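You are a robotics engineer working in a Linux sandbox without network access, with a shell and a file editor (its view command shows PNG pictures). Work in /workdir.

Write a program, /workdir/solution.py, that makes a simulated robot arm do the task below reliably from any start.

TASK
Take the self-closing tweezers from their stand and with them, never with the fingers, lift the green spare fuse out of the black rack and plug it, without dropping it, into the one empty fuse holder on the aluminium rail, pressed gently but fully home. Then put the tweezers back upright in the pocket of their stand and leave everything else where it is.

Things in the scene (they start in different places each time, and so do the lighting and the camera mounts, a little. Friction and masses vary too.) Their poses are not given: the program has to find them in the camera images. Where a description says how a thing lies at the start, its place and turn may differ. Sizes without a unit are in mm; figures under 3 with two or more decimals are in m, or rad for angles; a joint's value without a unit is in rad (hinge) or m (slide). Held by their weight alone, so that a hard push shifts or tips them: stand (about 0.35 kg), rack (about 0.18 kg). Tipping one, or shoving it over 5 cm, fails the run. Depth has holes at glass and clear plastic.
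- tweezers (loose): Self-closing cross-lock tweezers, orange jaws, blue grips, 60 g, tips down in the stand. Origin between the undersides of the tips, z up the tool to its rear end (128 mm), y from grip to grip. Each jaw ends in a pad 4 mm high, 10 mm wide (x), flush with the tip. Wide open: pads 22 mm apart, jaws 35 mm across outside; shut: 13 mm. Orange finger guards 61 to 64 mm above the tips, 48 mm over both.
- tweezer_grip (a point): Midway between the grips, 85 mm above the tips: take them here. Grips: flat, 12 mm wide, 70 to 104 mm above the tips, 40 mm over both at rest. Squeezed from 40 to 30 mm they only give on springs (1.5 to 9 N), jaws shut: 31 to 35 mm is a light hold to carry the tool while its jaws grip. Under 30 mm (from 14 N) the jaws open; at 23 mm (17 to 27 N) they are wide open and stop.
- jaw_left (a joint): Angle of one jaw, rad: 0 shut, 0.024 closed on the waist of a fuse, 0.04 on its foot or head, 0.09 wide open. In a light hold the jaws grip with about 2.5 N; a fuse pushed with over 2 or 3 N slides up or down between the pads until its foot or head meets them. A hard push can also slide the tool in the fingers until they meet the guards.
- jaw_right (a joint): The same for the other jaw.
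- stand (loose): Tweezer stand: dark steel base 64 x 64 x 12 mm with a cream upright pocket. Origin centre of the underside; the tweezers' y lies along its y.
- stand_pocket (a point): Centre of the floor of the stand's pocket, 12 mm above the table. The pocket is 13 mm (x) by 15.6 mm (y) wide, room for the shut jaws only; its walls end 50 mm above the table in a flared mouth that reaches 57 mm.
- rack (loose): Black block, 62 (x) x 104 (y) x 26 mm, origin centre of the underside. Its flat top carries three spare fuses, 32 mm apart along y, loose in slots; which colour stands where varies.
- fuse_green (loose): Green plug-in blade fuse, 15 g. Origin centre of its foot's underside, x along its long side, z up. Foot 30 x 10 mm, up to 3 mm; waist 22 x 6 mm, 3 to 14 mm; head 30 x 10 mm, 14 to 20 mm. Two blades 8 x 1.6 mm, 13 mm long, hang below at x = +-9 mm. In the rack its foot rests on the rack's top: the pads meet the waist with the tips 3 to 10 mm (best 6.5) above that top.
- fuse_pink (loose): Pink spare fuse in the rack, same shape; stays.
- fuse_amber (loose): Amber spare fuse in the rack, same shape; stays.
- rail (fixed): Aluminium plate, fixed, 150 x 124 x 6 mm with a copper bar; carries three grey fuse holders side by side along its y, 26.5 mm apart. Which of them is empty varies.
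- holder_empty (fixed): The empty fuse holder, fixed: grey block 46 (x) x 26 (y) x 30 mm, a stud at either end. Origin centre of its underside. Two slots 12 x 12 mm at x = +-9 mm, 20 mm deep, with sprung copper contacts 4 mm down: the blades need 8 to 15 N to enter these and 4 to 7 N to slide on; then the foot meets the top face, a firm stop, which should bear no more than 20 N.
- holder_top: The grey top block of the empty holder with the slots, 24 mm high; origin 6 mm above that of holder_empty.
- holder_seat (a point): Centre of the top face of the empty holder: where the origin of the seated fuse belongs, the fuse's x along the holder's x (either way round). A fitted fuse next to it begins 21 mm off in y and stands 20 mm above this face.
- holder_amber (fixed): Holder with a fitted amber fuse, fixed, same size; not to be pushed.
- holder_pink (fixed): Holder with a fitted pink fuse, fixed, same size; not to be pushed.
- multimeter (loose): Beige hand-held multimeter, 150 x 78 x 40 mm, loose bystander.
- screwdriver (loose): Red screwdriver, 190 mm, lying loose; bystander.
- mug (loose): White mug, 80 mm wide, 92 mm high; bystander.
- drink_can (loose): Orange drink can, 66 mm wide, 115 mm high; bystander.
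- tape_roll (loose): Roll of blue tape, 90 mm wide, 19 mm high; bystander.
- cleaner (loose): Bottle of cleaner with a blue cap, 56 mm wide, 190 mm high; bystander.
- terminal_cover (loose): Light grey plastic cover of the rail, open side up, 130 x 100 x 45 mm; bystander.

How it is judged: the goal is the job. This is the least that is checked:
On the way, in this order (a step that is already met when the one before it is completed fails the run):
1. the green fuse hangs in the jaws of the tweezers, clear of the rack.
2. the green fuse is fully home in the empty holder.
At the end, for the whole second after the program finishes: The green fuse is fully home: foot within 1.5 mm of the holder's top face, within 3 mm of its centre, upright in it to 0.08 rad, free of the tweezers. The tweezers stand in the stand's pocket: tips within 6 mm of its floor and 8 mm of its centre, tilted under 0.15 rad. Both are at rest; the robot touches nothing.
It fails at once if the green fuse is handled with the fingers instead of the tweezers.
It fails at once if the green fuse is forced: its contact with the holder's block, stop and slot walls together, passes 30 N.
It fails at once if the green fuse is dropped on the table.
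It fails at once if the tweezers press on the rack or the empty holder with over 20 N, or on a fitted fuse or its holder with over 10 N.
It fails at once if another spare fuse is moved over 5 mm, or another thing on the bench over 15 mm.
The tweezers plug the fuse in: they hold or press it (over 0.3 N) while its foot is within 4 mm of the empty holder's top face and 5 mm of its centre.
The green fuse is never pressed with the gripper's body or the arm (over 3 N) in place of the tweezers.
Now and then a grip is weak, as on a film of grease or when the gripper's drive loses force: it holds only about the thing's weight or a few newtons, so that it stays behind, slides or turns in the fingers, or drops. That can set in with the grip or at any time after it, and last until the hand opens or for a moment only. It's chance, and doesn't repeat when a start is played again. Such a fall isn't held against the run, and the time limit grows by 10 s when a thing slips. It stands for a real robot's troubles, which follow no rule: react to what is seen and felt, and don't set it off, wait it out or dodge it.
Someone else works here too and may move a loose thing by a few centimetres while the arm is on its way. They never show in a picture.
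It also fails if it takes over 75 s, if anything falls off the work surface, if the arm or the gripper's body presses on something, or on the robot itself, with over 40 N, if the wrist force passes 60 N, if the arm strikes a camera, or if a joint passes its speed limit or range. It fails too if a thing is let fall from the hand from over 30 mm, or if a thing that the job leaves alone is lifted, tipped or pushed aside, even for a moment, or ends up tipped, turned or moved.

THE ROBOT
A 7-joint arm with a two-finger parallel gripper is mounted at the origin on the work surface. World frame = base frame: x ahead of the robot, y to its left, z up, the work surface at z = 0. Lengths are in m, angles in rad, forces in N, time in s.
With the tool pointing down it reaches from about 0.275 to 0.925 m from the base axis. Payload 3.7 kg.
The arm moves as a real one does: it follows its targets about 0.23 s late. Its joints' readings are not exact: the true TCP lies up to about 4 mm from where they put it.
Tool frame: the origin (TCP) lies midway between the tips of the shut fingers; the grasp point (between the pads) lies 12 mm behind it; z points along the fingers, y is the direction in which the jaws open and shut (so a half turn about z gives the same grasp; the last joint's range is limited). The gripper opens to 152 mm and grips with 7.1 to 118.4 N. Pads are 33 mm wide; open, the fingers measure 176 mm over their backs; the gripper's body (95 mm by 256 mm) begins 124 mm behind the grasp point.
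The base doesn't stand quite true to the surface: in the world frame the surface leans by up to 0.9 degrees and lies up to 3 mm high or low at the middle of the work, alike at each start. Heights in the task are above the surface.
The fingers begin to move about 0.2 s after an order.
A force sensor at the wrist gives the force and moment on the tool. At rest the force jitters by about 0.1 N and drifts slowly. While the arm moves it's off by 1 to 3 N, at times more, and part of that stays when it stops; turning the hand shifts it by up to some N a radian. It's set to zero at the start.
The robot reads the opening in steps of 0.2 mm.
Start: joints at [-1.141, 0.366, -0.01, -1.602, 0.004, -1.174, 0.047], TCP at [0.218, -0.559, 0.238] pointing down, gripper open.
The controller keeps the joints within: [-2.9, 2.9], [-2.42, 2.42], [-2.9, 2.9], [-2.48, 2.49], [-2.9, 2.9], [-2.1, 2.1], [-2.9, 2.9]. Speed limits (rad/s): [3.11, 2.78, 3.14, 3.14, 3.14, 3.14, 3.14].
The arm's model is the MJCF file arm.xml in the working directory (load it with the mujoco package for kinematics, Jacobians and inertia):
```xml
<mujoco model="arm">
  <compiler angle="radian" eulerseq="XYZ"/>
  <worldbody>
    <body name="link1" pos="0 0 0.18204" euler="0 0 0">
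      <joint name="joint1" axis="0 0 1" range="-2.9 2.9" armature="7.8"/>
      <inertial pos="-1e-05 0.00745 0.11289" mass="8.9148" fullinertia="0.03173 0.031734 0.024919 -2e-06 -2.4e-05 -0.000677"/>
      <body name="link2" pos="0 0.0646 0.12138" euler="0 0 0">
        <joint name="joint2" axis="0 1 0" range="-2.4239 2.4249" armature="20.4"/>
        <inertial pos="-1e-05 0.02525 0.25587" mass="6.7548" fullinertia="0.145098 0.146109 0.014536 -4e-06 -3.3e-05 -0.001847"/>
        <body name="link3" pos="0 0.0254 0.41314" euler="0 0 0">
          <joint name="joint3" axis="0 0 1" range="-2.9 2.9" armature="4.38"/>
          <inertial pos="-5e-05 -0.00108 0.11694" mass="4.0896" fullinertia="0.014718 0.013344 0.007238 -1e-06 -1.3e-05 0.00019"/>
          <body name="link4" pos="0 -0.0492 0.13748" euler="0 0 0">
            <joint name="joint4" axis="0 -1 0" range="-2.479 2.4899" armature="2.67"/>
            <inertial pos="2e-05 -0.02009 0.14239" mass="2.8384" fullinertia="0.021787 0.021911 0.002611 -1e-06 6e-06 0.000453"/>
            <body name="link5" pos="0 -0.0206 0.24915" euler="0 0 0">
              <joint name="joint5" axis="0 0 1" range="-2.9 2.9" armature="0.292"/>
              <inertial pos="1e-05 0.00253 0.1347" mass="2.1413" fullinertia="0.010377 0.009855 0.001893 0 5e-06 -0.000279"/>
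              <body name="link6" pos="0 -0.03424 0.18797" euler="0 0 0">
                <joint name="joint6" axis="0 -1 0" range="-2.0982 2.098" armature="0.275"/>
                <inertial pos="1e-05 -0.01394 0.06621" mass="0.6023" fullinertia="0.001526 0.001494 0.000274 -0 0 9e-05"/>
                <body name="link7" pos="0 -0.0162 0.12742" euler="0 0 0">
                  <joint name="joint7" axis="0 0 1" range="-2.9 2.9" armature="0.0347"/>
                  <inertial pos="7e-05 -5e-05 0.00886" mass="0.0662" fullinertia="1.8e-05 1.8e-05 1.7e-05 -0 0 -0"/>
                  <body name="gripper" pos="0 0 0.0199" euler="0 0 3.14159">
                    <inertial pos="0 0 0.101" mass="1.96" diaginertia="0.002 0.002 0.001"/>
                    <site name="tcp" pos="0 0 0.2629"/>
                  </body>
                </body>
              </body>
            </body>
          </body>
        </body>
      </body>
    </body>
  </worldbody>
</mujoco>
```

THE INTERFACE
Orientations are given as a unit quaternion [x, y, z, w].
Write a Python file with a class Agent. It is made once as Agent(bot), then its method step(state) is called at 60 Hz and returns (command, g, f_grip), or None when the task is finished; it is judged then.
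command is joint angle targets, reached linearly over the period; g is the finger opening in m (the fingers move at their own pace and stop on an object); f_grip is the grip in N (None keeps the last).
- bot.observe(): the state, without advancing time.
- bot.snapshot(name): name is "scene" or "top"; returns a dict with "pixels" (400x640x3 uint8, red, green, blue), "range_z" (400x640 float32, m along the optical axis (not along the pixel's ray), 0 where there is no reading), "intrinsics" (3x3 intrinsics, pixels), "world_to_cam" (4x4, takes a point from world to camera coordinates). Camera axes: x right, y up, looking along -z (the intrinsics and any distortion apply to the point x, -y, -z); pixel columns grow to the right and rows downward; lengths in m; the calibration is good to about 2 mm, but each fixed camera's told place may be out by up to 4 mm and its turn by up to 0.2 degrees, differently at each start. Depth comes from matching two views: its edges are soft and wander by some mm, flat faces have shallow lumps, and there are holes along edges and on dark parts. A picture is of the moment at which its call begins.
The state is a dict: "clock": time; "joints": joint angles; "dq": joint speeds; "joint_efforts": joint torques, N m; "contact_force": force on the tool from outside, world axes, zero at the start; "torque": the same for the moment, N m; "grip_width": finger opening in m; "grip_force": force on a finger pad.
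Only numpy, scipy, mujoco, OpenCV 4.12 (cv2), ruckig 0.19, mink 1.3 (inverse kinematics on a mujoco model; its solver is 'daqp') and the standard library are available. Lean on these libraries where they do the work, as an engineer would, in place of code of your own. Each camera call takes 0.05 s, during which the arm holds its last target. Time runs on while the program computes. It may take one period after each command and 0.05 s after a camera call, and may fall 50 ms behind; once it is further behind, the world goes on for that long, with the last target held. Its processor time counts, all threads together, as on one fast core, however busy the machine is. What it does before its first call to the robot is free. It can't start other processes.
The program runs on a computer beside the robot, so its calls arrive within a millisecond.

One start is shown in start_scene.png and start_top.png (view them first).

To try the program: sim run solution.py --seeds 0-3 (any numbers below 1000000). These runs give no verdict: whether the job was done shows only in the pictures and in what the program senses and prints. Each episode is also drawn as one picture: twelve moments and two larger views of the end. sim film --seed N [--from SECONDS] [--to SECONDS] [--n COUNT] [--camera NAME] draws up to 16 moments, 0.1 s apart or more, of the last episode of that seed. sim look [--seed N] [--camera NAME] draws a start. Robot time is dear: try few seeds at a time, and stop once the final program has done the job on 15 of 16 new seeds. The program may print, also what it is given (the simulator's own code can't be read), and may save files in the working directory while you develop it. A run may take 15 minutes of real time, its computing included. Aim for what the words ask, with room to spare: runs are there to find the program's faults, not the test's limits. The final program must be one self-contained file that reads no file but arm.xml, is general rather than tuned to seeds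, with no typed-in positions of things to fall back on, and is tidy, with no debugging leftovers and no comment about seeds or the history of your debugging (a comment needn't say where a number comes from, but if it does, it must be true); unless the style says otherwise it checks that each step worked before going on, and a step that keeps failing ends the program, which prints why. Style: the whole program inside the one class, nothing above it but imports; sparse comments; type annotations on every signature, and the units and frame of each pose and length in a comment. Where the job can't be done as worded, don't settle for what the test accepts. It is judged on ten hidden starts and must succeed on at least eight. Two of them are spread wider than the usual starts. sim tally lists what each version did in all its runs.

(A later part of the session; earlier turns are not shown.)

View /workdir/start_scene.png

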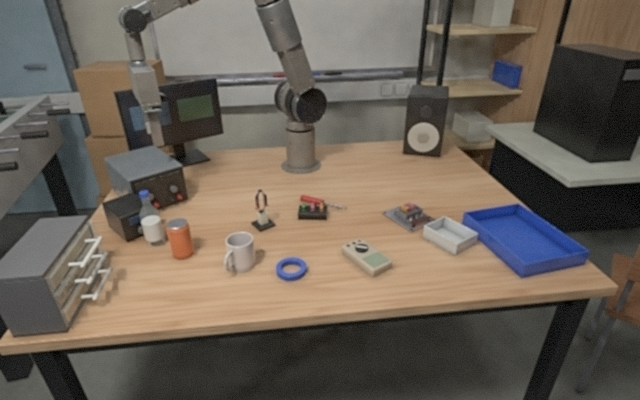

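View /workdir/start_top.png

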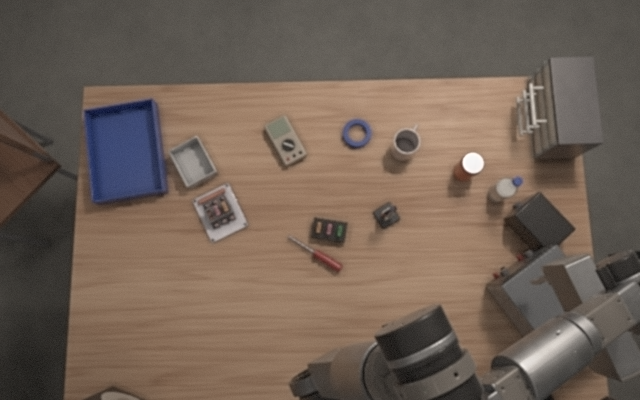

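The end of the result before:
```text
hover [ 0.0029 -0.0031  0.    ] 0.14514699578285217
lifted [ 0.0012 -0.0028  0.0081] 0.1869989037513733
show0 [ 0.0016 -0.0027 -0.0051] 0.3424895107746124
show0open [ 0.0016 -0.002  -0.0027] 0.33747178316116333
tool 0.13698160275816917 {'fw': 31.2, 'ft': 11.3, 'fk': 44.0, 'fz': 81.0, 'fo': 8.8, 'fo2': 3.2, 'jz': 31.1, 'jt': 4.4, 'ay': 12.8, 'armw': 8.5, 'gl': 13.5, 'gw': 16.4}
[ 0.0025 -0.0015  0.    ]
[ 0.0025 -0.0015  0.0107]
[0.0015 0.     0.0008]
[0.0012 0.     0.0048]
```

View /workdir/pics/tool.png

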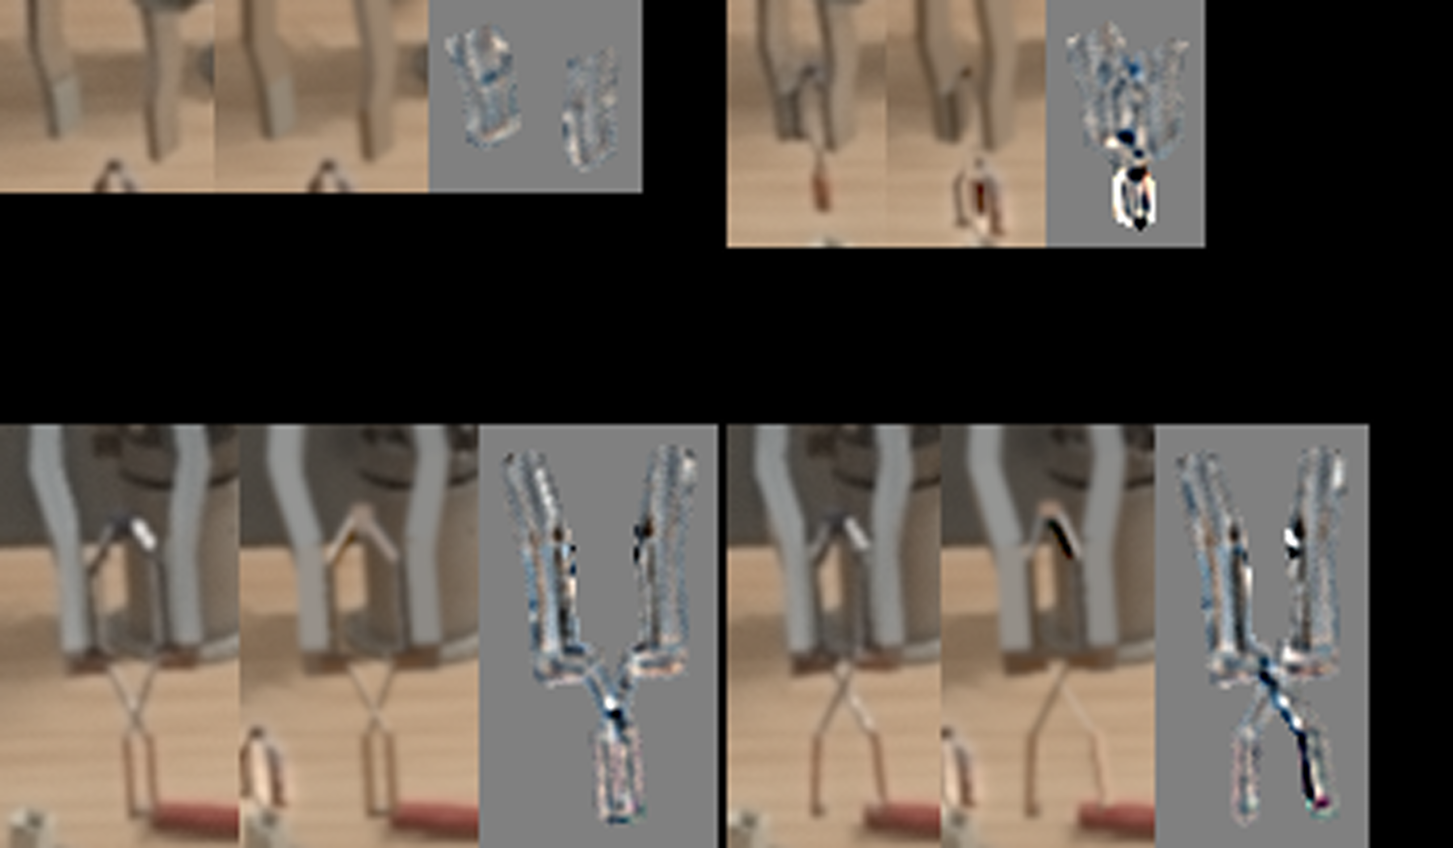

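```bash
cd /workdir; cat > solution.py <<'E'
from collections.abc import Callable, Generator

import cv2
import mink
import mujoco
import numpy as np
import ruckig
from scipy.spatial.transform import Rotation


class Agent:
    """Plugs the green fuse into the empty holder with the tweezers.

    Units are m, rad, N and s unless marked mm. Poses are 4x4 matrices.
    Bench frame: the world frame, levelled so that the work surface is z = 0.
    Hand frame: origin at the TCP, z up the fingers, y from finger to finger.
    A place is (x, y, yaw) in the bench frame.
    """

    Part = tuple[str, np.ndarray, np.ndarray]  # a box: material, pose, half sizes (m)
    View = dict[str, np.ndarray]  # rgb, depth (m), K (pixels), pose (camera to bench)
    Steps = Generator[None, None, None]
    Check = Generator[None, None, bool]

    DT = 1 / 60
    TRIES = 3
    # Finger openings, m.
    OPEN, LOOSE, HOLD, RELEASE, SPREAD = 0.080, 0.038, 0.032, 0.0242, 0.0230
    GRIP_FORCE = 40.0
    # Heights in the bench frame, m.
    POCKET_FLOOR, POCKET_MOUTH, RACK_TOP, SEAT, CARRY = 0.012, 0.057, 0.026, 0.036, 0.170
    # Lengths along the tweezers from their tips, and along a fuse from its foot's underside, m.
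    GUARDS, PIVOT, REAR = 0.064, 0.087, 0.128
    FOOT, WAIST, HEAD, BLADES = 0.003, 0.0055, 0.020, 0.013
    # Sideways distance between fuses, m.
    RACK_PITCH, RAIL_PITCH = 0.032, 0.0265
    # Centre of the work in the bench frame, m: the origin of the arm's error model.
    MIDDLE = np.array([0.55, 0.0])

    def __init__(self, bot: object) -> None:
        cv2.setNumThreads(1)
        self.bot = bot
        self.model = mujoco.MjModel.from_xml_path("arm.xml")
        self.data = mujoco.MjData(self.model)
        self.ik = mink.Configuration(self.model)
        self.reach = mink.FrameTask("tcp", "site", 1.0, 1.0)
        self.elbow = mink.PostureTask(self.model, [0, 0, 0.05, 0, 0, 0, 0])
        self.elbow.set_target(np.zeros(7))
        self.planner = ruckig.Ruckig(5, self.DT)
        self.state = bot.observe()
        self.ik.update(self.state["joints"])
        self.opening = self.OPEN
        # Hand target by the joint readings: x, y, z (m), yaw, pitch (rad), bench frame.
        self.target, self.velocity, self.acceleration = np.zeros((3, 5))
        # Kalman filter, m: 0-2 true hand position less the read one (bench frame), 3-8 its
        # gradients along x and y, 9 the tweezers' x in the hand, 10-11 the fuse's x, z in the jaws.
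        self.error = np.zeros(12)
        self.spread = np.diag(np.square([0.004, 0.004, 0.003] + [0.003] * 6 + [1e-6] * 3))
        # How far the tweezers have slid down (m) and turned about y (rad) in the hand frame.
        self.slid = self.turned = 0.0
        self.places: dict[str, np.ndarray] = {}
        self.scene_shift: dict[str, np.ndarray] = {}  # scene less top camera, bench frame, m
        self.cameras: dict[str, np.ndarray] = {}  # camera to bench poses
        self.tool_out = self.loaded = False
        self.script = self._job()

    def step(self, state: dict) -> tuple[np.ndarray, float, float] | None:
        self.state = state
        try:
            next(self.script)
        except StopIteration:
            return None
        except RuntimeError as reason:
            print(f"Gave up at {state['clock']:.1f} s: {reason}")
            return None
        tcp = np.linalg.inv(self.to_bench) @ self._pose(*self.target) @ np.diag([1, -1, -1, 1])
        self.reach.set_target(mink.SE3.from_matrix(tcp))
        for _ in range(2):
            rates = mink.solve_ik(self.ik, [self.reach, self.elbow], self.DT, "daqp", 1e-6)
            self.ik.integrate_inplace(np.clip(rates, -1.2, 1.2), self.DT)
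        return self.ik.q.copy(), self.opening, self.GRIP_FORCE

    # ---- The job ----

    def _job(self) -> Steps:
        self._survey()
        self.target = self._coordinates(self._hand())
        yield from self._repeat(self._take_tweezers, "could not take the tweezers")
        yield from self._repeat(self._take_fuse, "could not lift the green fuse")
        yield from self._repeat(self._plug_fuse, "could not plug the fuse in")
        yield from self._repeat(self._release_fuse, "could not leave the fuse seated")
        yield from self._repeat(self._stow_tweezers, "could not put the tweezers back")
        print(f"Done at {self.state['clock']:.1f} s")

    def _repeat(self, attempt: Callable[[], Check], failure: str) -> Steps:
        for _ in range(self.TRIES):
            if (yield from attempt()):
                return
        raise RuntimeError(failure)

    def _report(self, trouble: str) -> bool:
        print(f"{self.state['clock']:.1f} s: {trouble}")
        return False

    def _take_tweezers(self) -> Check:
        self.opening = self.OPEN
        self._forget_grasp()
        rear = self.POCKET_FLOOR + self.REAR - self.GUARDS
        yield from self._go_above("stand", rear + 0.02)
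        view = self._picture("scene")
        if not self._in_place("stand", view):
            yield from self._find_again("stand")
            return False
        self._sight_fingers("stand", view)
        yield from self._travel(self._aim("stand", self.POCKET_FLOOR + 0.009), 0.12)
        yield from self._settle()
        if not self._in_place("stand", self._picture("scene")):
            yield from self._find_again("stand")
            return False
        yield from self._set_fingers(self.LOOSE)
        if self.state["grip_force"] < 1.0:
            yield from self._set_fingers(self.OPEN)
            yield from self._find_again("stand")
            return self._report("nothing between the fingers")
        self._loosen_estimate([9], 0.004)
        if not (yield from self._push_to_guards("stand", self.POCKET_FLOOR, 0.005)):
            yield from self._set_fingers(self.OPEN)
            return self._report("the fingers did not meet the guards")
        self._learn("tips", self._site("stand", 0)[:3, 3], self._hand()[:3, :1].T, 0.0006)
        self.tool_out = True
        yield from self._rise(self.POCKET_MOUTH + 0.02, 0.1)
        yield from self._settle(0.003)
        if self.state["grip_force"] < 1.0:
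            self.tool_out = False
            return self._report("the tweezers stayed behind")
        return True

    def _take_fuse(self) -> Check:
        yield from self._go_above("rack", self.RACK_TOP + 0.04, self.SPREAD)
        view = self._picture("scene")
        if not self._in_place("rack", view):
            self.opening = self.HOLD
            yield from self._find_again("rack")
            return False
        if not self._sight_tool("rack", view) or not self._jaws_open(self.SPREAD):
            yield from self._repeat(self._stow_tweezers, "could not set the tweezers down")
            yield from self._repeat(self._take_tweezers, "could not take the tweezers again")
            return False
        head = self.RACK_TOP + self.HEAD
        yield from self._travel(self._aim("rack", head + 0.003), 0.08)
        yield from self._settle()
        zero = yield from self._tare()
        if ((yield from self._lower(self._aim("rack", head - 0.003), 0.009, 2.5, zero))
                or (yield from self._lower(self._aim("rack", self.RACK_TOP + self.WAIST), 0.02, 4.0, zero))):
            yield from self._find_again("rack")
            return self._report("the jaws met something on the way down")
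        yield from self._settle()
        yield from self._set_fingers(self.HOLD)
        self.loaded = True
        self._loosen_estimate([10, 11], 0.004)
        foot = self._site("rack", self.RACK_TOP)
        self._learn("fuse", foot[:3, 3], foot[:3, :1].T, 0.0006)
        self._learn("fuse", foot[:3, 3], foot[:3, 2:3].T, 0.0002)
        yield from self._rise(self.RACK_TOP + 0.022, 0.04, 0.004)
        yield from self._rise(self.RACK_TOP + 0.055, 0.12)
        yield from self._settle(0.002)
        view = self._picture("scene")
        self._sight_tool("rack", view)
        if not self._is_green("rack", view, self._held("fuse")):
            self.loaded = False
            yield from self._find_again("rack")
            return self._report("no fuse in the jaws")
        return True

    def _plug_fuse(self) -> Check:
        yield from self._go_above("rail", self.SEAT + 0.04)
        view = self._picture("scene")
        self._sight_tool("rail", view)
        if not self._is_green("rail", view, self._held("fuse")):
            raise RuntimeError("the fuse is no longer in the jaws")
        touch = self.SEAT + self.BLADES
        if self.slid > 0.002:
            # Half a blade pitch along x the blades stand on the holder's top face.
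            yield from self._travel(self._aim("rail", touch + 0.004, 0.009), 0.06)
            yield from self._push_to_guards("rail", touch, self.slid + 0.008)
            return False
        for along in (0.0, 0.0, 0.0028, -0.0028, 0.0055, -0.0055):
            yield from self._travel(self._aim("rail", touch + 0.0025, along), 0.06)
            yield from self._settle()
            zero = yield from self._tare()
            # A push slides the fuse in the jaws until its foot meets the pads.
            self._learn_foot_on_pads()
            if not (yield from self._lower(self._aim("rail", touch - 0.0022, along), 0.005, 4.0, zero)):
                return (yield from self._press_home(zero))
            self._report("the blades missed the slots")
            self._learn("fuse", np.array([0, 0, touch]), np.array([[0, 0, 1.0]]), 0.0004)
            yield from self._rise(touch + 0.003, 0.04)
        return False

    def _press_home(self, zero: np.ndarray) -> Check:
        goal = self._aim("rail", self.SEAT)
        goal[:2] = self.target[:2]
        up = np.array([0, 0, 1.0, 0, 0])
        if not (yield from self._lower(goal + 0.0015 * up, 0.005, 19.0, zero)):
            yield from self._lower(goal - 0.005 * up, 0.0018, 13.0, zero)
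        gap = self._held("fuse")[2, 3] - self.SEAT
        yield from self._unload(zero)
        if gap > 0.003:
            return self._report(f"the fuse stopped {gap * 1e3:.1f} mm short")
        return True

    def _release_fuse(self) -> Check:
        self.loaded = False
        yield from self._set_fingers(self.RELEASE)
        yield from self._rise(self.SEAT + self.HEAD + 0.004, 0.04, 0.004)
        yield from self._rise(self.SEAT + 0.045, 0.1)
        yield from self._settle(0.002)
        view = self._picture("scene")
        self.opening = self.HOLD
        if not self._is_green("rail", view, self._site("rail", self.SEAT)):
            raise RuntimeError("the fuse did not stay in the holder")
        return True

    def _stow_tweezers(self) -> Check:
        self.opening = self.HOLD
        yield from self._go_above("stand", self.POCKET_MOUTH + 0.025)
        view = self._picture("scene")
        if not self._in_place("stand", view):
            yield from self._find_again("stand")
            return False
        self._sight_tool("stand", view)
        yield from self._travel(self._aim("stand", self.POCKET_MOUTH + 0.003), 0.08)
        yield from self._settle()
        zero = yield from self._tare()
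        for height, speed in ((self.POCKET_MOUTH - 0.011, 0.012), (self.POCKET_FLOOR + 0.003, 0.035),
                              (self.POCKET_FLOOR - 0.004, 0.006)):
            if (yield from self._lower(self._aim("stand", height), speed, 3.5, zero)):
                break
        if self._held("tips")[2, 3] > self.POCKET_FLOOR + 0.005:
            yield from self._find_again("stand")
            return self._report("the tweezers stuck above the pocket's floor")
        yield from self._unload(zero)
        yield from self._set_fingers(self.OPEN, 0.03)
        self.tool_out = False
        self._forget_grasp()
        yield from self._rise(self.POCKET_FLOOR + self.REAR - self.GUARDS + 0.04, 0.2)
        yield from self._settle(0.003)
        if not self._in_place("stand", self._picture("scene")):
            raise RuntimeError("the tweezers are not standing in the pocket")
        return True

    def _push_to_guards(self, name: str, height: float, beyond: float) -> Check:
        """Slides the fingers down to the guards while what they hold rests at a bench height."""
        yield from self._set_fingers(self.LOOSE)
        zero = yield from self._tare()
        goal = self.target.copy()
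        goal[2] = self._aim(name, height - beyond)[2]
        met = yield from self._lower(goal, 0.007, 10.0, zero)
        if met:
            self.slid = 0.0
            if self.loaded:
                self._learn_foot_on_pads()
            self._learn("fuse", np.array([0, 0, height - 0.0002]), np.array([[0, 0, 1.0]]), 0.0003)
        yield from self._set_fingers(self.HOLD)
        return met

    def _find_again(self, name: str) -> Steps:
        """Swings the arm out of the top camera's view of a thing and finds that anew."""
        self._report(f"looking for the {name} again")
        yield from self._rise(self.CARRY, 0.3, 0.03)
        x, y, _ = self.places[name]
        bearing = np.arctan2(y, x) + (0.7 if y < 0 else -0.7)
        aside = [0.45 * np.cos(bearing), 0.45 * np.sin(bearing), self.CARRY + self.GUARDS]
        yield from self._travel(np.r_[aside, self.target[3:]], 0.5)
        yield from self._settle(0.02)
        self.backdrop = self._picture("scene")
        self._locate(name, self._picture("top"), self.backdrop)

    def _jaws_open(self, opening: float) -> bool:
        return self.state["grip_width"] < opening + 0.0015 or self._report("the jaws did not open")

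    # ---- Motion; targets are x, y, z (m), yaw, pitch (rad) in the bench frame ----

    def _go_above(self, name: str, height: float, opening: float | None = None) -> Steps:
        """Brings the tips or the fuse to a bench height (m) above a thing."""
        goal = self._aim(name, height)
        far = np.linalg.norm(goal[:2] - self.target[:2]) > 0.02
        if far:
            yield from self._rise(self.CARRY, 0.3, 0.05)
            over = self._aim(name, self.CARRY)
            yield from self._travel(over, 0.5, 0.0 if self.tool_out else 0.04)
            if self.tool_out:
                yield from self._settle(0.02)
                self.backdrop = self._picture("scene")
        self.opening = opening or self.opening
        yield from self._travel(goal, 0.3)
        yield from self._settle(0.001)

    def _rise(self, height: float, speed: float, blend: float = 0.0) -> Steps:
        goal = self.target.copy()
        goal[2] += height - self._held("fuse", self._pose(*self.target))[2, 3]
        yield from self._travel(goal, speed, blend)

    def _travel(self, goal: np.ndarray, speed: float, blend: float = 0.0) -> Steps:
        """Moves to a target, or hands over while still moving once within blend (m) of it."""
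        plan, out = ruckig.InputParameter(5), ruckig.OutputParameter(5)
        plan.current_position, plan.target_position = list(self.target), list(goal)
        plan.current_velocity, plan.current_acceleration = list(self.velocity), list(self.acceleration)
        plan.max_velocity = [speed] * 3 + [1.2, 0.5]
        plan.max_acceleration = [1.2] * 3 + [3.0, 2.0]
        plan.max_jerk = [8.0] * 3 + [20.0, 20.0]
        plan.synchronization = ruckig.Synchronization.Phase
        self.planner.reset()
        while True:
            result = self.planner.update(plan, out)
            out.pass_to_input(plan)
            self.target, self.velocity, self.acceleration = np.array(
                [out.new_position, out.new_velocity, out.new_acceleration])
            yield
            if self.tool_out and self.state["grip_force"] < 0.3 and self.state["grip_width"] < self.HOLD + 0.001:
                pass
            if result != ruckig.Result.Working or np.linalg.norm((goal - self.target)[:3]) < blend:
                return

    def _lower(self, goal: np.ndarray, speed: float, limit: float, zero: np.ndarray) -> Check:
        """Goes straight down to a target's height; True if the upward force passed limit first."""
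        while True:
            force = self.state["contact_force"][2] - zero[2]
            if force > limit:
                self.target[2] = max(self.target[2], self._hand()[2, 3] - 0.0002)
                return True
            if self.target[2] <= goal[2] and self._hand()[2, 3] < goal[2] + 0.0004 + 0.2 * speed:
                return False
            easing = 1 - 0.6 * max(force, 0.0) / limit
            self.target[2] = max(goal[2], self.target[2] - speed * easing * self.DT)
            yield

    def _unload(self, zero: np.ndarray) -> Steps:
        for _ in range(60):
            force = self.state["contact_force"][2] - zero[2]
            if force < 2.0:
                return
            self.target[2] += min(force, 8.0) * 0.00015 * self.DT
            yield

    def _settle(self, tolerance: float = 0.0007) -> Steps:
        for _ in range(50):
            if np.linalg.norm(self._hand()[:3, 3] - self.target[:3]) < tolerance:
                return
            yield

    def _tare(self) -> Generator[None, None, np.ndarray]:
        readings = []
        for _ in range(8):
            yield
            readings.append(np.r_[self.state["contact_force"], self.state["torque"]])
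        return np.mean(readings, axis=0)

    def _set_fingers(self, opening: float, tolerance: float = 0.0008) -> Steps:
        self.opening = opening
        for _ in range(75):
            if abs(self.state["grip_width"] - opening) < tolerance:
                break
            yield
        for _ in range(6):
            yield

    # ---- Where the hand and what it holds are ----

    @staticmethod
    def _pose(x: float, y: float, z: float, yaw: float = 0.0, pitch: float = 0.0) -> np.ndarray:
        pose = np.eye(4)
        pose[:3, :3] = Rotation.from_euler("yz", [pitch, yaw]).as_matrix()
        pose[:3, 3] = x, y, z
        return pose

    @staticmethod
    def _coordinates(pose: np.ndarray) -> np.ndarray:
        return np.r_[pose[:3, 3], np.arctan2(pose[1, 0], pose[0, 0]), -np.arcsin(pose[2, 0])]

    def _hand(self) -> np.ndarray:
        """The hand's pose in the bench frame by the joint readings."""
        self.data.qpos[:] = self.state["joints"]
        mujoco.mj_kinematics(self.model, self.data)
        pose = np.eye(4)
        pose[:3, :3] = self.data.site_xmat[0].reshape(3, 3) * [1, -1, -1]
        pose[:3, 3] = self.data.site_xpos[0]
        return self.to_bench @ pose

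    def _chain(self, point: str, hand: np.ndarray) -> tuple[np.ndarray, np.ndarray]:
        """Nominal bench pose of "hand", "tips" or "fuse", and its position's Jacobian to the error."""
        jacobian = np.zeros((3, 12))
        jacobian[:, :9] = np.kron(np.r_[1, hand[:2, 3] - self.MIDDLE], np.eye(3))
        if point == "hand":
            return hand.copy(), jacobian
        jacobian[:, 9] = hand[:3, 0]
        pivot = self._pose(0, 0, self.PIVOT - self.GUARDS - self.slid, 0, self.turned)
        pose = hand @ pivot @ self._pose(0, 0, -self.PIVOT)
        if point == "fuse" and self.loaded:
            jacobian[:, 10:] = pose[:3, [0, 2]]
        return pose, jacobian

    def _held(self, point: str, hand: np.ndarray | None = None) -> np.ndarray:
        """Best bench pose of a point of the chain; with empty jaws "fuse" stands for the tips."""
        pose, jacobian = self._chain(point, self._hand() if hand is None else hand)
        pose[:3, 3] += jacobian @ self.error
        return pose

    def _site(self, name: str, height: float) -> np.ndarray:
        """Bench pose of the pocket, the green fuse's slot or the empty holder, at a height (m)."""
        x, y, yaw = self.places[name]
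        across = {"stand": 0.0, "rack": self.RACK_PITCH * self.green, "rail": self.RAIL_PITCH * self.empty}
        site = self._pose(x, y, height, yaw) @ self._pose(0, across[name], 0)
        return site if np.cos(yaw) >= 0 else site @ self._pose(0, 0, 0, np.pi)

    def _aim(self, name: str, height: float, along: float = 0.0) -> np.ndarray:
        """The target that puts the tips or the fuse upright on a site, moved along its x (m)."""
        site = self._site(name, height) @ self._pose(along, 0, 0)
        goal = self._coordinates(site)
        goal[4] = -self.turned
        for _ in range(2):
            goal[:3] += site[:3, 3] - self._held("fuse", self._pose(*goal))[:3, 3]
        return goal

    def _learn(self, point: str, position: np.ndarray, axes: np.ndarray, sigma: float) -> None:
        """Takes in a bench position (m) of a point of the chain, known along the rows of axes."""
        pose, jacobian = self._chain(point, self._hand())
        self._update(axes @ jacobian, axes @ (position - pose[:3, 3]), sigma)

    def _learn_foot_on_pads(self) -> None:
        self._loosen_estimate([11], 1e-4)
        self.error[11] = -self.FOOT

    def _update(self, rows: np.ndarray, measured: np.ndarray, sigma: float) -> None:
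        doubt = rows @ self.spread @ rows.T + sigma ** 2 * np.eye(len(rows))
        gain = self.spread @ rows.T @ np.linalg.inv(doubt)
        self.error = self.error + gain @ (measured - rows @ self.error)
        self.spread = self.spread - gain @ rows @ self.spread

    def _loosen_estimate(self, indices: list[int], sigma: float) -> None:
        self.spread[indices, :] = self.spread[:, indices] = 0.0
        self.spread[indices, indices] = sigma ** 2

    def _forget_grasp(self) -> None:
        self.slid = self.turned = self.error[9] = 0.0
        self._loosen_estimate([9], 1e-6)

    def _sight(self, point: str, name: str, view: View, focus: tuple[str, ...]) -> tuple[np.ndarray, np.ndarray, float]:
        """Bench position (m) of a point of the chain, the two axes it is seen along, and the misfit."""
        position = self._held(point)[:3, 3]
        ray = position - view["pose"][:3, 3]
        axes = np.linalg.svd(ray[None])[2][1:]
        parts = self._held_parts()

        def build(shift: np.ndarray) -> list[Agent.Part]:
            return self._placed(parts, self._pose(*(self.scene_shift[name] + shift @ axes)))

        shift, misfit = self._fit(view, build, np.zeros(2), [0.001, 0.001], (2, 1, 1, 0, 0, 0), focus, self.backdrop)
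        return position + shift @ axes, axes, misfit

    def _sight_fingers(self, name: str, view: View) -> None:
        position, axes, misfit = self._sight("hand", name, view, ("finger", "shin"))
        if misfit < 0.6:
            self._learn("hand", position, axes, 0.001)

    def _sight_tool(self, name: str, view: View) -> bool:
        """Updates where the tips or the fuse are; False if the tweezers have slipped."""
        if self.state["grip_force"] < 0.5:
            raise RuntimeError("the tweezers fell out of the fingers")
        self._sight_fingers(name, view)
        focus = ("fuse", "jaw") if self.loaded else ("jaw", "pad", "guard")
        position, axes, misfit = self._sight("fuse", name, view, focus)
        if misfit < 0.6 and np.linalg.norm(position - self._held("fuse")[:3, 3]) < 0.004:
            self._learn("fuse", position, axes, 0.0007)
            return True
        return self._report("the tweezers have slipped")

    def _held_parts(self) -> list[Part]:
        width = self.state["grip_width"] * 1e3
        parts = self._placed(self._fingers(width), self._held("hand"))
        if self.tool_out:
            gap = max(np.interp(width, [23, 30], [22, 0]), 6 * self.loaded)
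            parts += self._placed(self._tweezers(width, gap), self._held("tips"))
        if self.loaded:
            blades = [self._box("blade", x, 0, -13, 0, 8, 1.6) for x in (-9, 9)]
            parts += self._placed(self._fuse("fuse", 0, 0) + blades, self._held("fuse"))
        return parts

    # ---- Finding things ----

    def _survey(self) -> None:
        top, scene = self._picture("top"), self._picture("scene")
        self._level({"top": top, "scene": scene})
        self.backdrop = scene
        self.green = self.empty = 0
        for name in ("rack", "rail", "stand"):
            self._locate(name, top, scene)

    def _picture(self, camera: str) -> View:
        shots = [self.bot.snapshot(camera) for _ in range(3)]
        self.state = self.bot.observe()
        depths = np.array([shot["range_z"] for shot in shots])
        told = np.linalg.inv(shots[0]["world_to_cam"]) @ np.diag([1, -1, -1, 1])
        return {"rgb": np.mean([shot["pixels"] for shot in shots], axis=0, dtype=np.float32),
                "depth": depths.sum(0) / np.maximum((depths > 0).sum(0), 1),
                "K": shots[0]["intrinsics"], "pose": self.cameras.get(camera, told)}

    def _level(self, views: dict[str, View]) -> None:
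        """Sets the bench frame, and corrects each camera so that it sees the surface at z = 0."""
        planes = {}
        for camera, view in views.items():
            points = self._cloud(view)[::2, ::2].reshape(-1, 3)
            points = points[(abs(points - [*self.MIDDLE, 0]) < [0.36, 0.6, 0.025]).all(1)]
            rows = np.c_[points[:, :2], np.ones(len(points))]
            flat = np.ones(len(points), bool)
            for limit in (0.012, 0.008, 0.006, 0.006):
                planes[camera] = np.linalg.lstsq(rows[flat], points[flat, 2], rcond=None)[0]
                flat = abs(points[:, 2] - rows @ planes[camera]) < limit

        def levelling(plane: np.ndarray) -> np.ndarray:
            pose = self._pose(0, 0, -plane[2])
            pose[:3, :3] = Rotation.from_rotvec([-plane[1], plane[0], 0]).as_matrix()
            return pose

        self.to_bench = levelling(np.mean(list(planes.values()), axis=0))
        for camera, view in views.items():
            pose = levelling(planes[camera]) @ view["pose"]
            pose[:2, 3] = (self.to_bench @ view["pose"])[:2, 3]
            self.cameras[camera] = view["pose"] = pose

    def _locate(self, name: str, top: View, scene: View) -> None:
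        place = self._search(top, self._thing(name))
        if name == "rail":
            ends = [self._colour(top, self._pose(*place[:2], 0, place[2]), x, 0, 0.018) for x in (0.055, -0.055)]
            place[2] += np.pi * np.argmax([(r - g) / r for r, g, _ in ends])
            pose = self._pose(*place[:2], 0, place[2])
            heads = [self._colour(top, pose, 0, k * self.RAIL_PITCH, self.SEAT + self.HEAD) for k in (-1, 0, 1)]
            self.empty = int(np.argmin([r - min(g, b) for r, g, b in heads])) - 1
        if name == "stand":
            yaws = [place[2], place[2] - np.copysign(np.pi / 2, place[2])]
            if self.tool_out:
                place[2] = max(yaws, key=self._likeness_to_stand)
        place, misfit = self._refine(name, top, place, True)
        if misfit > 0.6:
            raise RuntimeError(f"cannot find the {name}")
        self.places[name] = place
        if name == "rack":
            pose = self._pose(*place[:2], 0, place[2])
            heads = [self._colour(top, pose, 0, k * self.RACK_PITCH, self.RACK_TOP + self.HEAD) for k in (-1, 0, 1)]
            self.green = int(np.argmax([g - r for r, g, _ in heads])) - 1
        usual = np.mean(list(self.scene_shift.values()) or [np.zeros(3)], axis=0)
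        seen, _ = self._refine(name, scene, place + usual, False)
        self.scene_shift[name] = seen - place

    def _likeness_to_stand(self, yaw: float) -> float:
        return abs(np.cos(yaw - self.places["stand"][2]))

    def _refine(self, name: str, view: View, place: np.ndarray, turn: bool) -> tuple[np.ndarray, float]:
        parts = self._thing(name)

        def build(free: np.ndarray) -> list[Agent.Part]:
            return self._placed(parts, self._pose(free[0], free[1], 0, free[2] if turn else place[2]))

        steps = [0.001, 0.001, 0.03] if turn else [0.0015, 0.001]
        free, misfit = self._fit(view, build, place[:len(steps)], steps, (2, 2, 1, 1, 0, 0, 0, 0))
        return np.r_[free, place[len(steps):]], misfit

    def _in_place(self, name: str, view: View) -> bool:
        expected = self.places[name] + self.scene_shift[name]
        seen, misfit = self._refine(name, view, expected, False)
        return bool(misfit < 0.5 and np.linalg.norm((seen - expected)[:2] * [0.6, 1]) < 0.0035)

    def _is_green(self, name: str, view: View, foot: np.ndarray) -> bool:
        red, green, _ = self._colour(view, self._pose(*self.scene_shift[name]) @ foot, 0, 0, 0.016, 0.002)
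        return bool(green > red)

    def _colour(self, view: View, pose: np.ndarray, x: float, y: float, z: float, reach: float = 0.003) -> np.ndarray:
        """Mean colour of a patch about a point (m) in the frame of a bench pose."""
        points = np.array([[x + i * reach, y + j * reach, z, 1] for i in range(-2, 3) for j in (-1, 0, 1)])
        columns, rows = np.rint(self._project(view, (points @ pose.T)[:, :3])).astype(int).T
        return view["rgb"][rows.clip(0, 399), columns.clip(0, 639)].mean(0)

    def _search(self, view: View, parts: list[Part]) -> np.ndarray:
        """Rough place of a thing, by matching its plan to a map of height and darkness."""
        cell, corner, shape = 0.004, np.array([0.15, -0.66]), (215, 330)  # m, bench frame
        ceiling = 0.06  # m
        points = self._cloud(view)
        cells = np.floor((points[..., :2] - corner) / cell).astype(int)
        valid = (view["depth"] > 0) & ((cells >= 0) & (cells < shape)).all(-1) & (points[..., 2] < 0.3)
        index = np.ravel_multi_index(cells[valid].T, shape)
        height, light = points[valid][:, 2], view["rgb"].max(-1)[valid]
        dark = np.clip(1.6 - 2 * light / np.median(light[abs(height) < 0.005]), 0, 1)
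        sums = [cv2.GaussianBlur(np.bincount(index, weights, np.prod(shape)).reshape(shape).astype(np.float32), (0, 0), 0.9)
                for weights in (height.clip(0, ceiling) * 1e3, dark * 40, None)]
        maps = [total / (sums[2] + 1e-4) for total in sums[:2 if parts[0][0] == "dark" else 1]]
        corners = self._corners(parts)
        tops = corners[..., 2].max(1)
        half = int(np.linalg.norm(corners[..., :2], axis=-1).max() / cell) + 4
        best, place = np.inf, np.zeros(3)
        for yaw in np.radians(np.arange(-90, 90, 10)):
            plan = np.zeros((2 * half + 1, 2 * half + 1, 2), np.float32)
            outlines = (corners[..., :2] @ self._pose(0, 0, 0, yaw)[:2, :2].T / cell + half)[..., ::-1]
            for k in np.argsort(tops):
                hull = cv2.convexHull(np.rint(outlines[k] * 16).astype(np.int32))
                cv2.fillConvexPoly(plan, hull, (min(tops[k], ceiling) * 1e3, 40 * (parts[k][0] == "dark")), cv2.LINE_8, 4)
            mask = cv2.dilate((plan[..., 0] > 0).astype(np.float32), np.ones((5, 5)))
            layers = cv2.split(cv2.GaussianBlur(plan, (0, 0), 1.1))
            cost = sum(cv2.matchTemplate(seen, layer, cv2.TM_SQDIFF, mask=mask)
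                       for seen, layer in zip(maps, layers)) / mask.sum()
            if cost.min() < best:
                at = np.array(np.unravel_index(cost.argmin(), cost.shape))
                best, place = cost.min(), np.r_[corner + (at + half + 0.5) * cell, yaw]
        return place

    # ---- Matching drawn boxes to a picture ----

    def _fit(self, view: View, build: Callable[[np.ndarray], list[Part]], start: np.ndarray, steps: list[float],
             blurs: tuple[int, ...], focus: tuple[str, ...] = ("",),
             backdrop: View | None = None) -> tuple[np.ndarray, float]:
        """Gauss-Newton fit of a model's parameters, coarse to fine; the faces' colours are free.

        Returns the parameters and the share of the picture's detail left unexplained.
        """
        values = np.array(start, float)
        parts = build(values)
        names = sorted({part[0] for part in parts})
        in_focus = np.r_[False, np.repeat([name.startswith(focus) for name in names], 3)]
        corners = self._corners([part for part in parts if part[0].startswith(focus)]).reshape(-1, 3)
        outline = self._project(view, corners)
        low = np.clip(outline.min(0).astype(int) - 6, 0, [632, 392])
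        high = np.clip(outline.max(0).astype(int) + 8, low + 8, [640, 400])
        window = np.s_[low[1]:high[1], low[0]:high[0]]
        draw = self._painter(view, names, low, high)
        nearest = ((corners - view["pose"][:3, 3]) @ view["pose"][:3, 2]).min()
        depth = view["depth"][window]
        hidden = cv2.dilate(((depth > 0) & (depth < nearest - 0.04)).astype(np.uint8), np.ones((5, 5))) > 0
        image = self._linear(view["rgb"][window])
        clear = cv2.erode((draw(parts)[..., 0] > 0.99) * np.float32(~hidden), np.ones((3, 3)))[..., None] + 1e-6
        if backdrop is None:
            behind = self._blur(image * clear, 4) / self._blur(clear, 4)
        else:
            behind = self._linear(backdrop["rgb"][window])
            behind *= self._blur(image[..., :1] * clear, 3) / self._blur(behind[..., :1] * clear + 1e-9, 3)
        grey = np.median(image, axis=(0, 1))
        image, behind = image - grey, behind - grey
        trust, lens = 1.0, 0.9  # lens blur in pixels

        def detail(layers: np.ndarray, blur: int) -> np.ndarray:
            layers = self._blur(layers, blur)
            return (layers - 0.85 * self._blur(layers, 2.5 + blur)).reshape(depth.size, -1)

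        for blur in blurs:
            cover = draw(build(values))
            ring = cv2.getStructuringElement(cv2.MORPH_ELLIPSE, (5 + 2 * blur,) * 2)
            near = (cv2.dilate((cover[..., in_focus].sum(-1) > 0.2).astype(np.uint8), ring) * ~hidden).ravel() > 0
            if near.sum() < 20:
                return values, 1.0
            weight = np.float32(trust * near)[:, None]
            faces = 1 + np.flatnonzero(cover[..., 1:].any((0, 1)))
            basis = detail(self._blur(cover[..., faces], lens), blur)
            wanted = detail(image - self._blur(cover[..., :1], lens) * behind, blur)
            normal = (basis * weight).T @ basis + 0.003 * np.eye(len(faces))
            solver = np.linalg.solve(normal, (basis * weight).T).astype(np.float32)
            colours = solver @ wanted
            residual = wanted - basis @ colours
            slopes = []
            for step in np.diag(steps):
                change = (draw(build(values + step)) - draw(build(values - step))) / 2
                slope = detail(self._blur(change[..., faces] @ colours, lens)
                               + self._blur(change[..., :1], lens) * behind, blur)
                slopes.append(((slope - basis @ (solver @ slope)) * np.sqrt(weight)).ravel())
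            slopes = np.array(slopes)
            move = np.linalg.solve(slopes @ slopes.T + 2 * np.eye(len(steps)),
                                   slopes @ (residual * np.sqrt(weight)).ravel())
            values += np.clip(1.4 * move, -4, 4) * steps
            squares = np.square(residual).sum(1)
            trust = 1 / (1 + squares / (4 * np.median(squares[near]) + 4))
        return values, float(squares[near].sum() / np.square(detail(image - behind, blurs[-1]))[near].sum())

    def _painter(self, view: View, names: list[str], low: np.ndarray,
                 high: np.ndarray) -> Callable[[list[Part]], np.ndarray]:
        """A ray caster for a pixel window: each pixel's share of backdrop and of every face."""
        (width, height), layers = high - low, 1 + 3 * len(names)
        rows, columns = np.indices((3 * height, 3 * width))
        samples = np.array([(columns + (rows % 3 + 0.5) / 3) / 3 - 0.5 + low[0],
                            (rows + (2.5 - columns % 3) / 3) / 3 - 0.5 + low[1], np.ones(rows.shape)])
        rays = np.tensordot(view["pose"][:3, :3] @ np.linalg.inv(view["K"]), samples, 1).astype(np.float32)
        pixel = (rows // 3 * width + columns // 3) * layers

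        def draw(parts: list[Agent.Part]) -> np.ndarray:
            depth, label = np.full(rows.shape, np.inf, np.float32), np.zeros(rows.shape, int)
            outlines = (self._project(view, self._corners(parts)) - low + 0.5) * 3
            firsts = (outlines.min(1) - 1).clip(0).astype(int)
            lasts = (outlines.max(1) + 2).clip(0).astype(int)
            for (name, pose, half), (u0, v0), (u1, v1) in zip(parts, firsts, lasts):
                box = np.s_[v0:v1, u0:u1]
                eye = np.float32((view["pose"][:3, 3] - pose[:3, 3]) @ pose[:3, :3])[:, None, None]
                rate = 1 / (np.tensordot(np.float32(pose[:3, :3].T), rays[:, v0:v1, u0:u1], 1) + 1e-12)
                reach = np.float32(half)[:, None, None] * abs(rate)
                enter = -eye * rate - reach
                distance = enter.max(0)
                hit = (distance < (reach - eye * rate).min(0)) & (distance < depth[box])
                depth[box][hit] = distance[hit]
                label[box][hit] = 1 + 3 * names.index(name) + enter[:, hit].argmax(0)
            counts = np.bincount((pixel + label).ravel(), minlength=height * width * layers)
            return counts.reshape(height, width, layers).astype(np.float32) / 9

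        return draw

    @staticmethod
    def _linear(rgb: np.ndarray) -> np.ndarray:
        """Brightness and two colour differences in roughly linear light."""
        mix = np.float32([[0.3, 0.59, 0.11], [0.75, -0.63, -0.12], [-0.25, -0.5, 0.75]])
        return (rgb * rgb / 255) @ mix.T

    @staticmethod
    def _blur(layers: np.ndarray, sigma: float) -> np.ndarray:
        if not sigma:
            return layers
        layers = np.ascontiguousarray(layers)
        return cv2.GaussianBlur(layers, (0, 0), sigma, borderType=cv2.BORDER_REPLICATE).reshape(layers.shape)

    @staticmethod
    def _cloud(view: View) -> np.ndarray:
        rows, columns = np.indices(view["depth"].shape)
        rays = np.dstack([columns, rows, np.ones(rows.shape)]) @ np.linalg.inv(view["K"]).T
        return (rays * view["depth"][..., None]) @ view["pose"][:3, :3].T + view["pose"][:3, 3]

    @staticmethod
    def _project(view: View, points: np.ndarray) -> np.ndarray:
        seen = (points - view["pose"][:3, 3]) @ view["pose"][:3, :3] @ view["K"].T
        return seen[..., :2] / seen[..., 2:]

    # ---- Box models; arguments in mm, in each thing's own frame ----

    def _thing(self, name: str) -> list[Part]:
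        box = self._box
        if name == "rack":
            parts = [box("dark", 0, 0, 0, 26, 62, 104)]
            for k in (-1, 0, 1):
                parts += self._fuse(f"fuse{k}", 32 * k, 26)
        elif name == "stand":
            parts = [box("dark", 0, 0, 0, 12, 64, 64), box("pocket", 0, 0, 12, 56.5, 23.5, 27),
                     box("hole", 0, 0, 50, 56.6, 13, 15.6)]
            if not self.tool_out:
                parts += self._placed(self._tweezers(40, 0), self._pose(0, 0, self.POCKET_FLOOR))
        else:
            parts = [box("plate", 0, 0, 0, 6, 150, 124), box("block", 0, 0, 6, 36, 46, 79),
                     box("base", 0, 0, 6, 14, 84, 79), box("bar", 55.5, 0, 14, 19, 15, 94)]
            for side in (-1, 1):
                parts += [box("screw", x, 55 * side, 6, 8, 6, 6) for x in (-68, 68)]
                parts += [box("post", 55.5, 36 * side, 6, 14, 8, 8)]
                parts += [box(f"stud{k}{side}", 34.5 * side, 26.5 * k, 14, 26, 7, 7) for k in (-1, 0, 1)]
                parts += [box("slot", 9 * side, 26.5 * self.empty, 30, 36.1, 12, 12)]
            for k in {-1, 0, 1} - {self.empty}:
                parts += self._fuse(f"fuse{k}", 26.5 * k, 36)
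        return parts

    def _fuse(self, name: str, y: float, z: float) -> list[Part]:
        return [self._box(name + "foot", 0, y, z, z + 3, 30, 10), self._box(name + "waist", 0, y, z + 3, z + 14, 22, 6),
                self._box(name + "head", 0, y, z + 14, z + 20, 30, 10)]

    def _tweezers(self, width: float, gap: float) -> list[Part]:
        parts = [self._box("rear", 0, 0, 122, 128, 12, 8)]
        for side in (-1, 1):
            tip, knee, grip = side * (gap / 2 + 4.8), side * (gap * 0.375 + 4.8), side * (width / 2 - 2)
            parts += [self._strip(f"jaw{side}", tip, 0, knee, 32, 10, 3.4),
                      self._box("pad", 0, side * (gap / 2 + 1.6), 0, 4, 10, 3.2),
                      self._strip(f"arm{side}", knee, 32, 5 * side - grip, 62, 7, 1.2),
                      self._box("guard", 0, grip - side, 61, 64, 15, 14),
                      self._strip(f"grip{side}", grip, 64, grip, 104, 12, 4),
                      self._strip(f"bow{side}", grip, 104, 3 * side, 124, 12, 1.5)]
        return parts

    def _fingers(self, width: float) -> list[Part]:
        parts = []
        for side in (-1, 1):
            y = side * (width / 2 + 5.7)
            parts += [self._strip(f"finger{side}", y, 0, y, 44, 32, 11.4),
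                      self._strip(f"shin{side}", y, 44, y + 9 * side, 81, 32, 11.4),
                      self._strip(f"thigh{side}", y + 9 * side, 81, y + 3 * side, 136, 32, 11.4)]
        return parts

    @staticmethod
    def _box(name: str, x: float, y: float, bottom: float, top: float, size_x: float, size_y: float) -> Part:
        pose = np.eye(4)
        pose[:3, 3] = np.array([x, y, (bottom + top) / 2]) / 1e3
        return name, pose, np.array([size_x, size_y, top - bottom]) / 2e3

    @staticmethod
    def _strip(name: str, y0: float, z0: float, y1: float, z1: float, size_x: float, thickness: float) -> Part:
        length = np.hypot(y1 - y0, z1 - z0)
        cos, sin = (z1 - z0) / length, (y0 - y1) / length
        pose = np.array([[1, 0, 0, 0], [0, cos, -sin, (y0 + y1) / 2e3], [0, sin, cos, (z0 + z1) / 2e3], [0, 0, 0, 1]])
        return name, pose, np.array([size_x, thickness, length]) / 2e3

    @staticmethod
    def _placed(parts: list[Part], pose: np.ndarray) -> list[Part]:
        return [(name, pose @ own, half) for name, own, half in parts]

    @staticmethod
    def _corners(parts: list[Part]) -> np.ndarray:
        signs = np.indices((2, 2, 2)).reshape(3, 8).T * 2 - 1
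        return np.array([(signs * half) @ pose[:3, :3].T + pose[:3, 3] for _, pose, half in parts])
E
cat > dev/wrap.py <<'E'
import sys, pickle, time, numpy as np
sys.path.insert(0,'/workdir')
import solution
np.set_printoptions(precision=2,suppress=True,linewidth=200)
class Agent(solution.Agent):
    def __init__(s,bot):
        s.log=[];s.views=[];s.ev=[];s.t0=f'{time.time():.3f}'
        super().__init__(bot);print('ID',s.t0)
    def say(s,*a):print(f"[{s.state['clock']:.1f}]",*a)
    def _picture(s,c):
        v=super()._picture(c)
        s.views.append(dict(cam=c,t=s.state['clock'],rgb=(v['rgb']*3).round().astype(np.uint16),depth=v['depth'].astype(np.float16) if s.cameras else v['depth'].astype(np.float32),K=v['K'],pose=v['pose'].copy(),state=s.state,
            attrs=pickle.dumps({k:getattr(s,k,None) for k in 'error spread slid turned places scene_shift tool_out loaded green empty to_bench'.split()})))
        return v
    def _sight(s,point,name,view,focus):
        r=super()._sight(point,name,view,focus);s.say('sight',point,name,(r[0]-s._held(point)[:3,3])*1e3,round(r[2],2));return r
    def _refine(s,name,view,place,turn):
        r=super()._refine(name,view,place,turn);s.say('refine',name,r[0]*[1e3,1e3,1],(r[0]-place)*[1e3,1e3,1],round(r[1],2));return r
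    def _lower(s,goal,speed,limit,zero):
        r=yield from super()._lower(goal,speed,limit,zero)
        s.say('lower',r,'z',round(s._held('fuse')[2,3]*1e3,2),'F',s.state['contact_force']-zero[:3],'err',s.error[[0,1,2,9,10,11]]*1e3);return r
    def step(s,st):
        try:r=super().step(st)
        except Exception:
            s.save();raise
        s.log.append(np.r_[st['clock'],s.target[:3],s._hand()[:3,3],st['contact_force'],st['torque'],s.opening,st['grip_width'],st['grip_force'],s._held('fuse')[2,3],s.target[3]])
        if r is None:s.save()
        return r
    def save(s):
        solution.Agent._picture
        pickle.dump((np.array(s.log),s.views),open(f'data/run_{s.t0}.pkl','wb'))
E
cat > dev/off.py <<'E'
import sys,glob,pickle,time,numpy as np;sys.path.insert(0,'dev')
import wrap
for f in sorted(glob.glob('data/cap*')):
    c=pickle.load(open(f,'rb'))
    class B:
        k=0
        def observe(s):return c['st']
        def snapshot(s,n):s.k+=1;return c[n][s.k%4]
    a=wrap.Agent(B());t=time.time();a._survey();print(a.green,a.empty,time.time()-t)
E
OMP_NUM_THREADS=1 python dev/off.py
```

```text
ID 1799215358.040
[0.0] refine rack [626.02 -14.07  -0.5 ] [-1.98 -0.07  0.02] 0.15
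[0.0] refine rack [627.16 -15.62  -0.5 ] [ 1.14 -1.55  0.  ] 0.12
[0.0] refine rail [416.75 333.55   0.19] [-3.25  3.55 -0.16] 0.31
[0.0] refine rail [421.51 330.     0.19] [ 3.62 -2.    0.  ] 0.21
[0.0] refine stand [ 480.8  -162.74    0.99] [-3.2   3.26 -0.06] 0.22
[0.0] refine stand [ 484.07 -162.99    0.99] [0.32 2.3  0.  ] 0.25
-1 1 1.1047747135162354
ID 1799215359.172
[0.0] refine rack [641.45 -16.67   0.05] [-2.55  1.33  0.05] 0.19
[0.0] refine rack [641.39 -23.4    0.05] [-0.06 -6.72  0.  ] 0.12
[0.0] refine rail [485.49 201.4   -0.34] [ 1.49 -0.6   0.01] 0.39
[0.0] refine rail [485.47 196.28  -0.34] [0.04 1.61 0.  ] 0.12
[0.0] refine stand [ 476.61 -104.16    0.54] [0.61 1.84 0.01] 0.11
[0.0] refine stand [ 479.6  -109.39    0.54] [3.03 0.69 0.  ] 0.11
1 1 1.1555795669555664
ID 1799215360.349
[0.0] refine rack [544.49  43.35   0.01] [0.49 1.35 0.01] 0.1
[0.0] refine rack [544.38  43.58   0.01] [-0.11  0.23  0.  ] 0.14
[0.0] refine rail [417.92 205.02   0.21] [-2.08 -0.98  0.03] 0.37
[0.0] refine rail [420.68 206.6    0.21] [2.86 1.35 0.  ] 0.3
[0.0] refine stand [ 463.91 -165.36    0.1 ] [-0.09  0.64 -0.07] 0.07
[0.0] refine stand [ 462.82 -165.19    0.1 ] [-2.41 -0.74  0.  ] 0.08
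1 -1 1.0162062644958496
ID 1799215361.386
[0.0] refine rack [466.54  82.08  -0.35] [-1.46  0.08 -0.  ] 0.05
[0.0] refine rack [461.62  81.23  -0.35] [-4.93 -0.85  0.  ] 0.14
[0.0] refine rail [545.46 257.62  -0.39] [-2.54 -0.38 -0.04] 0.36
[0.0] refine rail [542.62 256.9   -0.39] [2.08 0.14 0.  ] 0.11
[0.0] refine stand [ 460.52 -163.59    1.09] [-3.48  2.41  0.04] 0.22
[0.0] refine stand [ 458.2  -163.28    1.09] [1.56 1.09 0.  ] 0.22
1 1 1.0376489162445068
ID 1799215362.434
[0.0] refine rack [ 667.8  -107.58   -0.21] [-0.2   2.42 -0.04] 0.11
[0.0] refine rack [ 672.35 -106.89   -0.21] [4.56 0.7  0.  ] 0.07
[0.0] refine rail [624.17 223.47   0.02] [-3.83 -2.53  0.19] 0.26
[0.0] refine rail [628.79 225.71   0.02] [0.07 1.55 0.  ] 0.3
[0.0] refine stand [ 426.19 -235.11   -0.32] [-1.81  2.89  0.03] 0.08
[0.0] refine stand [ 430.54 -232.46   -0.32] [-0.24  1.18  0.  ] 0.12
0 0 1.0408134460449219
ID 1799215363.486
[0.0] refine rack [587.87 -55.85  -0.27] [-0.13  2.15  0.08] 0.12
[0.0] refine rack [589.54 -56.26  -0.27] [ 1.67 -0.41  0.  ] 0.1
[0.0] refine rail [474.37 211.67   0.37] [-1.63  1.67  0.02] 0.41
[0.0] refine rail [481.15 210.57   0.37] [ 5.12 -0.7   0.  ] 0.21
[0.0] refine stand [ 540.4  -251.29   -0.25] [-3.6   2.71  0.1 ] 0.1
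[0.0] refine stand [ 542.58 -251.03   -0.25] [-2.04  1.01  0.  ] 0.27
-1 -1 1.055952787399292
ID 1799215364.553
[0.0] refine rack [ 708.67 -110.28   -0.02] [-3.33 -0.28 -0.02] 0.09
[0.0] refine rack [ 710.01 -109.41   -0.02] [1.34 0.87 0.  ] 0.17
[0.0] refine rail [453.93 261.24  -0.15] [-2.07 -0.76  0.02] 0.35
[0.0] refine rail [455.99 259.83  -0.15] [ 0.71 -2.28  0.  ] 0.27
[0.0] refine stand [ 419.31 -180.6    -0.51] [-0.69  1.4   0.02] 0.08
[0.0] refine stand [ 423.22 -180.59   -0.51] [2.21 0.28 0.  ] 0.12
1 0 0.9903159141540527
ID 1799215365.557
[0.0] refine rack [648.72 -27.88   0.35] [-3.28  2.12  0.  ] 0.15
[0.0] refine rack [647.92 -29.9    0.35] [-0.8  -2.02  0.  ] 0.19
[0.0] refine rail [616.73 291.01  -0.36] [-3.27 -2.99 -0.01] 0.33
[0.0] refine rail [618.58 292.18  -0.36] [2.65 3.19 0.  ] 0.3
[0.0] refine stand [642.19 -10.21   0.36] [-1.81  3.79  0.01] 0.33
[0.0] refine stand [637.92 -10.05   0.36] [-4.79  0.59  0.  ] 0.71
1 1 1.0575892925262451
ID 1799215366.625
[0.0] refine rack [669.65 123.94  -0.16] [-2.35  1.94  0.02] 0.2
[0.0] refine rack [671.28 128.72  -0.16] [1.63 4.78 0.  ] 0.33
[0.0] refine rail [522.11 166.2   -0.17] [ 2.11 -3.8   0.  ] 0.35
[0.0] refine rail [519.29 172.28  -0.17] [-4.45  1.31  0.  ] 0.18
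[0.0] refine stand [ 472.05 -291.03   -0.42] [-3.95  2.97 -0.07] 0.09
[0.0] refine stand [ 475.73 -285.3    -0.42] [4.28 0.3  0.  ] 0.15
-1 -1 1.0540924072265625
ID 1799215367.692
[0.0] refine rack [587.68   5.66  -0.13] [-0.32 -0.34  0.05] 0.07
[0.0] refine rack [583.9    4.    -0.13] [-3.78 -1.66  0.  ] 0.07
[0.0] refine rail [564.3  332.83  -0.02] [-3.7  -5.17  0.15] 0.38
[0.0] refine rail [560.42 330.57  -0.02] [-0.09 -0.6   0.  ] 0.2
[0.0] refine stand [ 454.43 -261.24    0.34] [-1.57  0.76 -0.01] 0.13
[0.0] refine stand [ 448.54 -263.41    0.34] [-2.06 -0.21  0.  ] 0.13
-1 -1 1.071723222732544
ID 1799215368.776
[0.0] refine rack [ 557.8  -129.71   -0.24] [-2.2   0.29 -0.07] 0.09
[0.0] refine rack [ 566.97 -125.09   -0.24] [9.16 4.62 0.  ] 0.06
[0.0] refine rail [517.79 284.11   0.12] [-2.21 -1.89 -0.06] 0.36
[0.0] refine rail [527.9  290.12   0.12] [0.94 1.39 0.  ] 0.23
[0.0] refine stand [ 418.69 -256.04    0.34] [-1.31  1.96 -0.01] 0.09
[0.0] refine stand [ 431.01 -251.44    0.34] [ 2.69 -0.71  0.  ] 0.12
0 -1 1.0720162391662598
ID 1799215369.862
[0.0] refine rack [632.69 -95.77   0.02] [-3.31  2.23  0.02] 0.12
[0.0] refine rack [640.19 -97.08   0.02] [ 7.5  -1.32  0.  ] 0.1
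[0.0] refine rail [585.97 169.77  -0.37] [-6.03 -4.23 -0.02] 0.31
[0.0] refine rail [596.27 166.51  -0.37] [ 2.8  -1.94  0.  ] 0.2
[0.0] refine stand [ 363.44 -357.79   -0.56] [-4.56  4.21 -0.04] 0.1
[0.0] refine stand [ 374.   -357.94   -0.56] [1.67 2.13 0.  ] 0.12
1 0 1.1102633476257324
```

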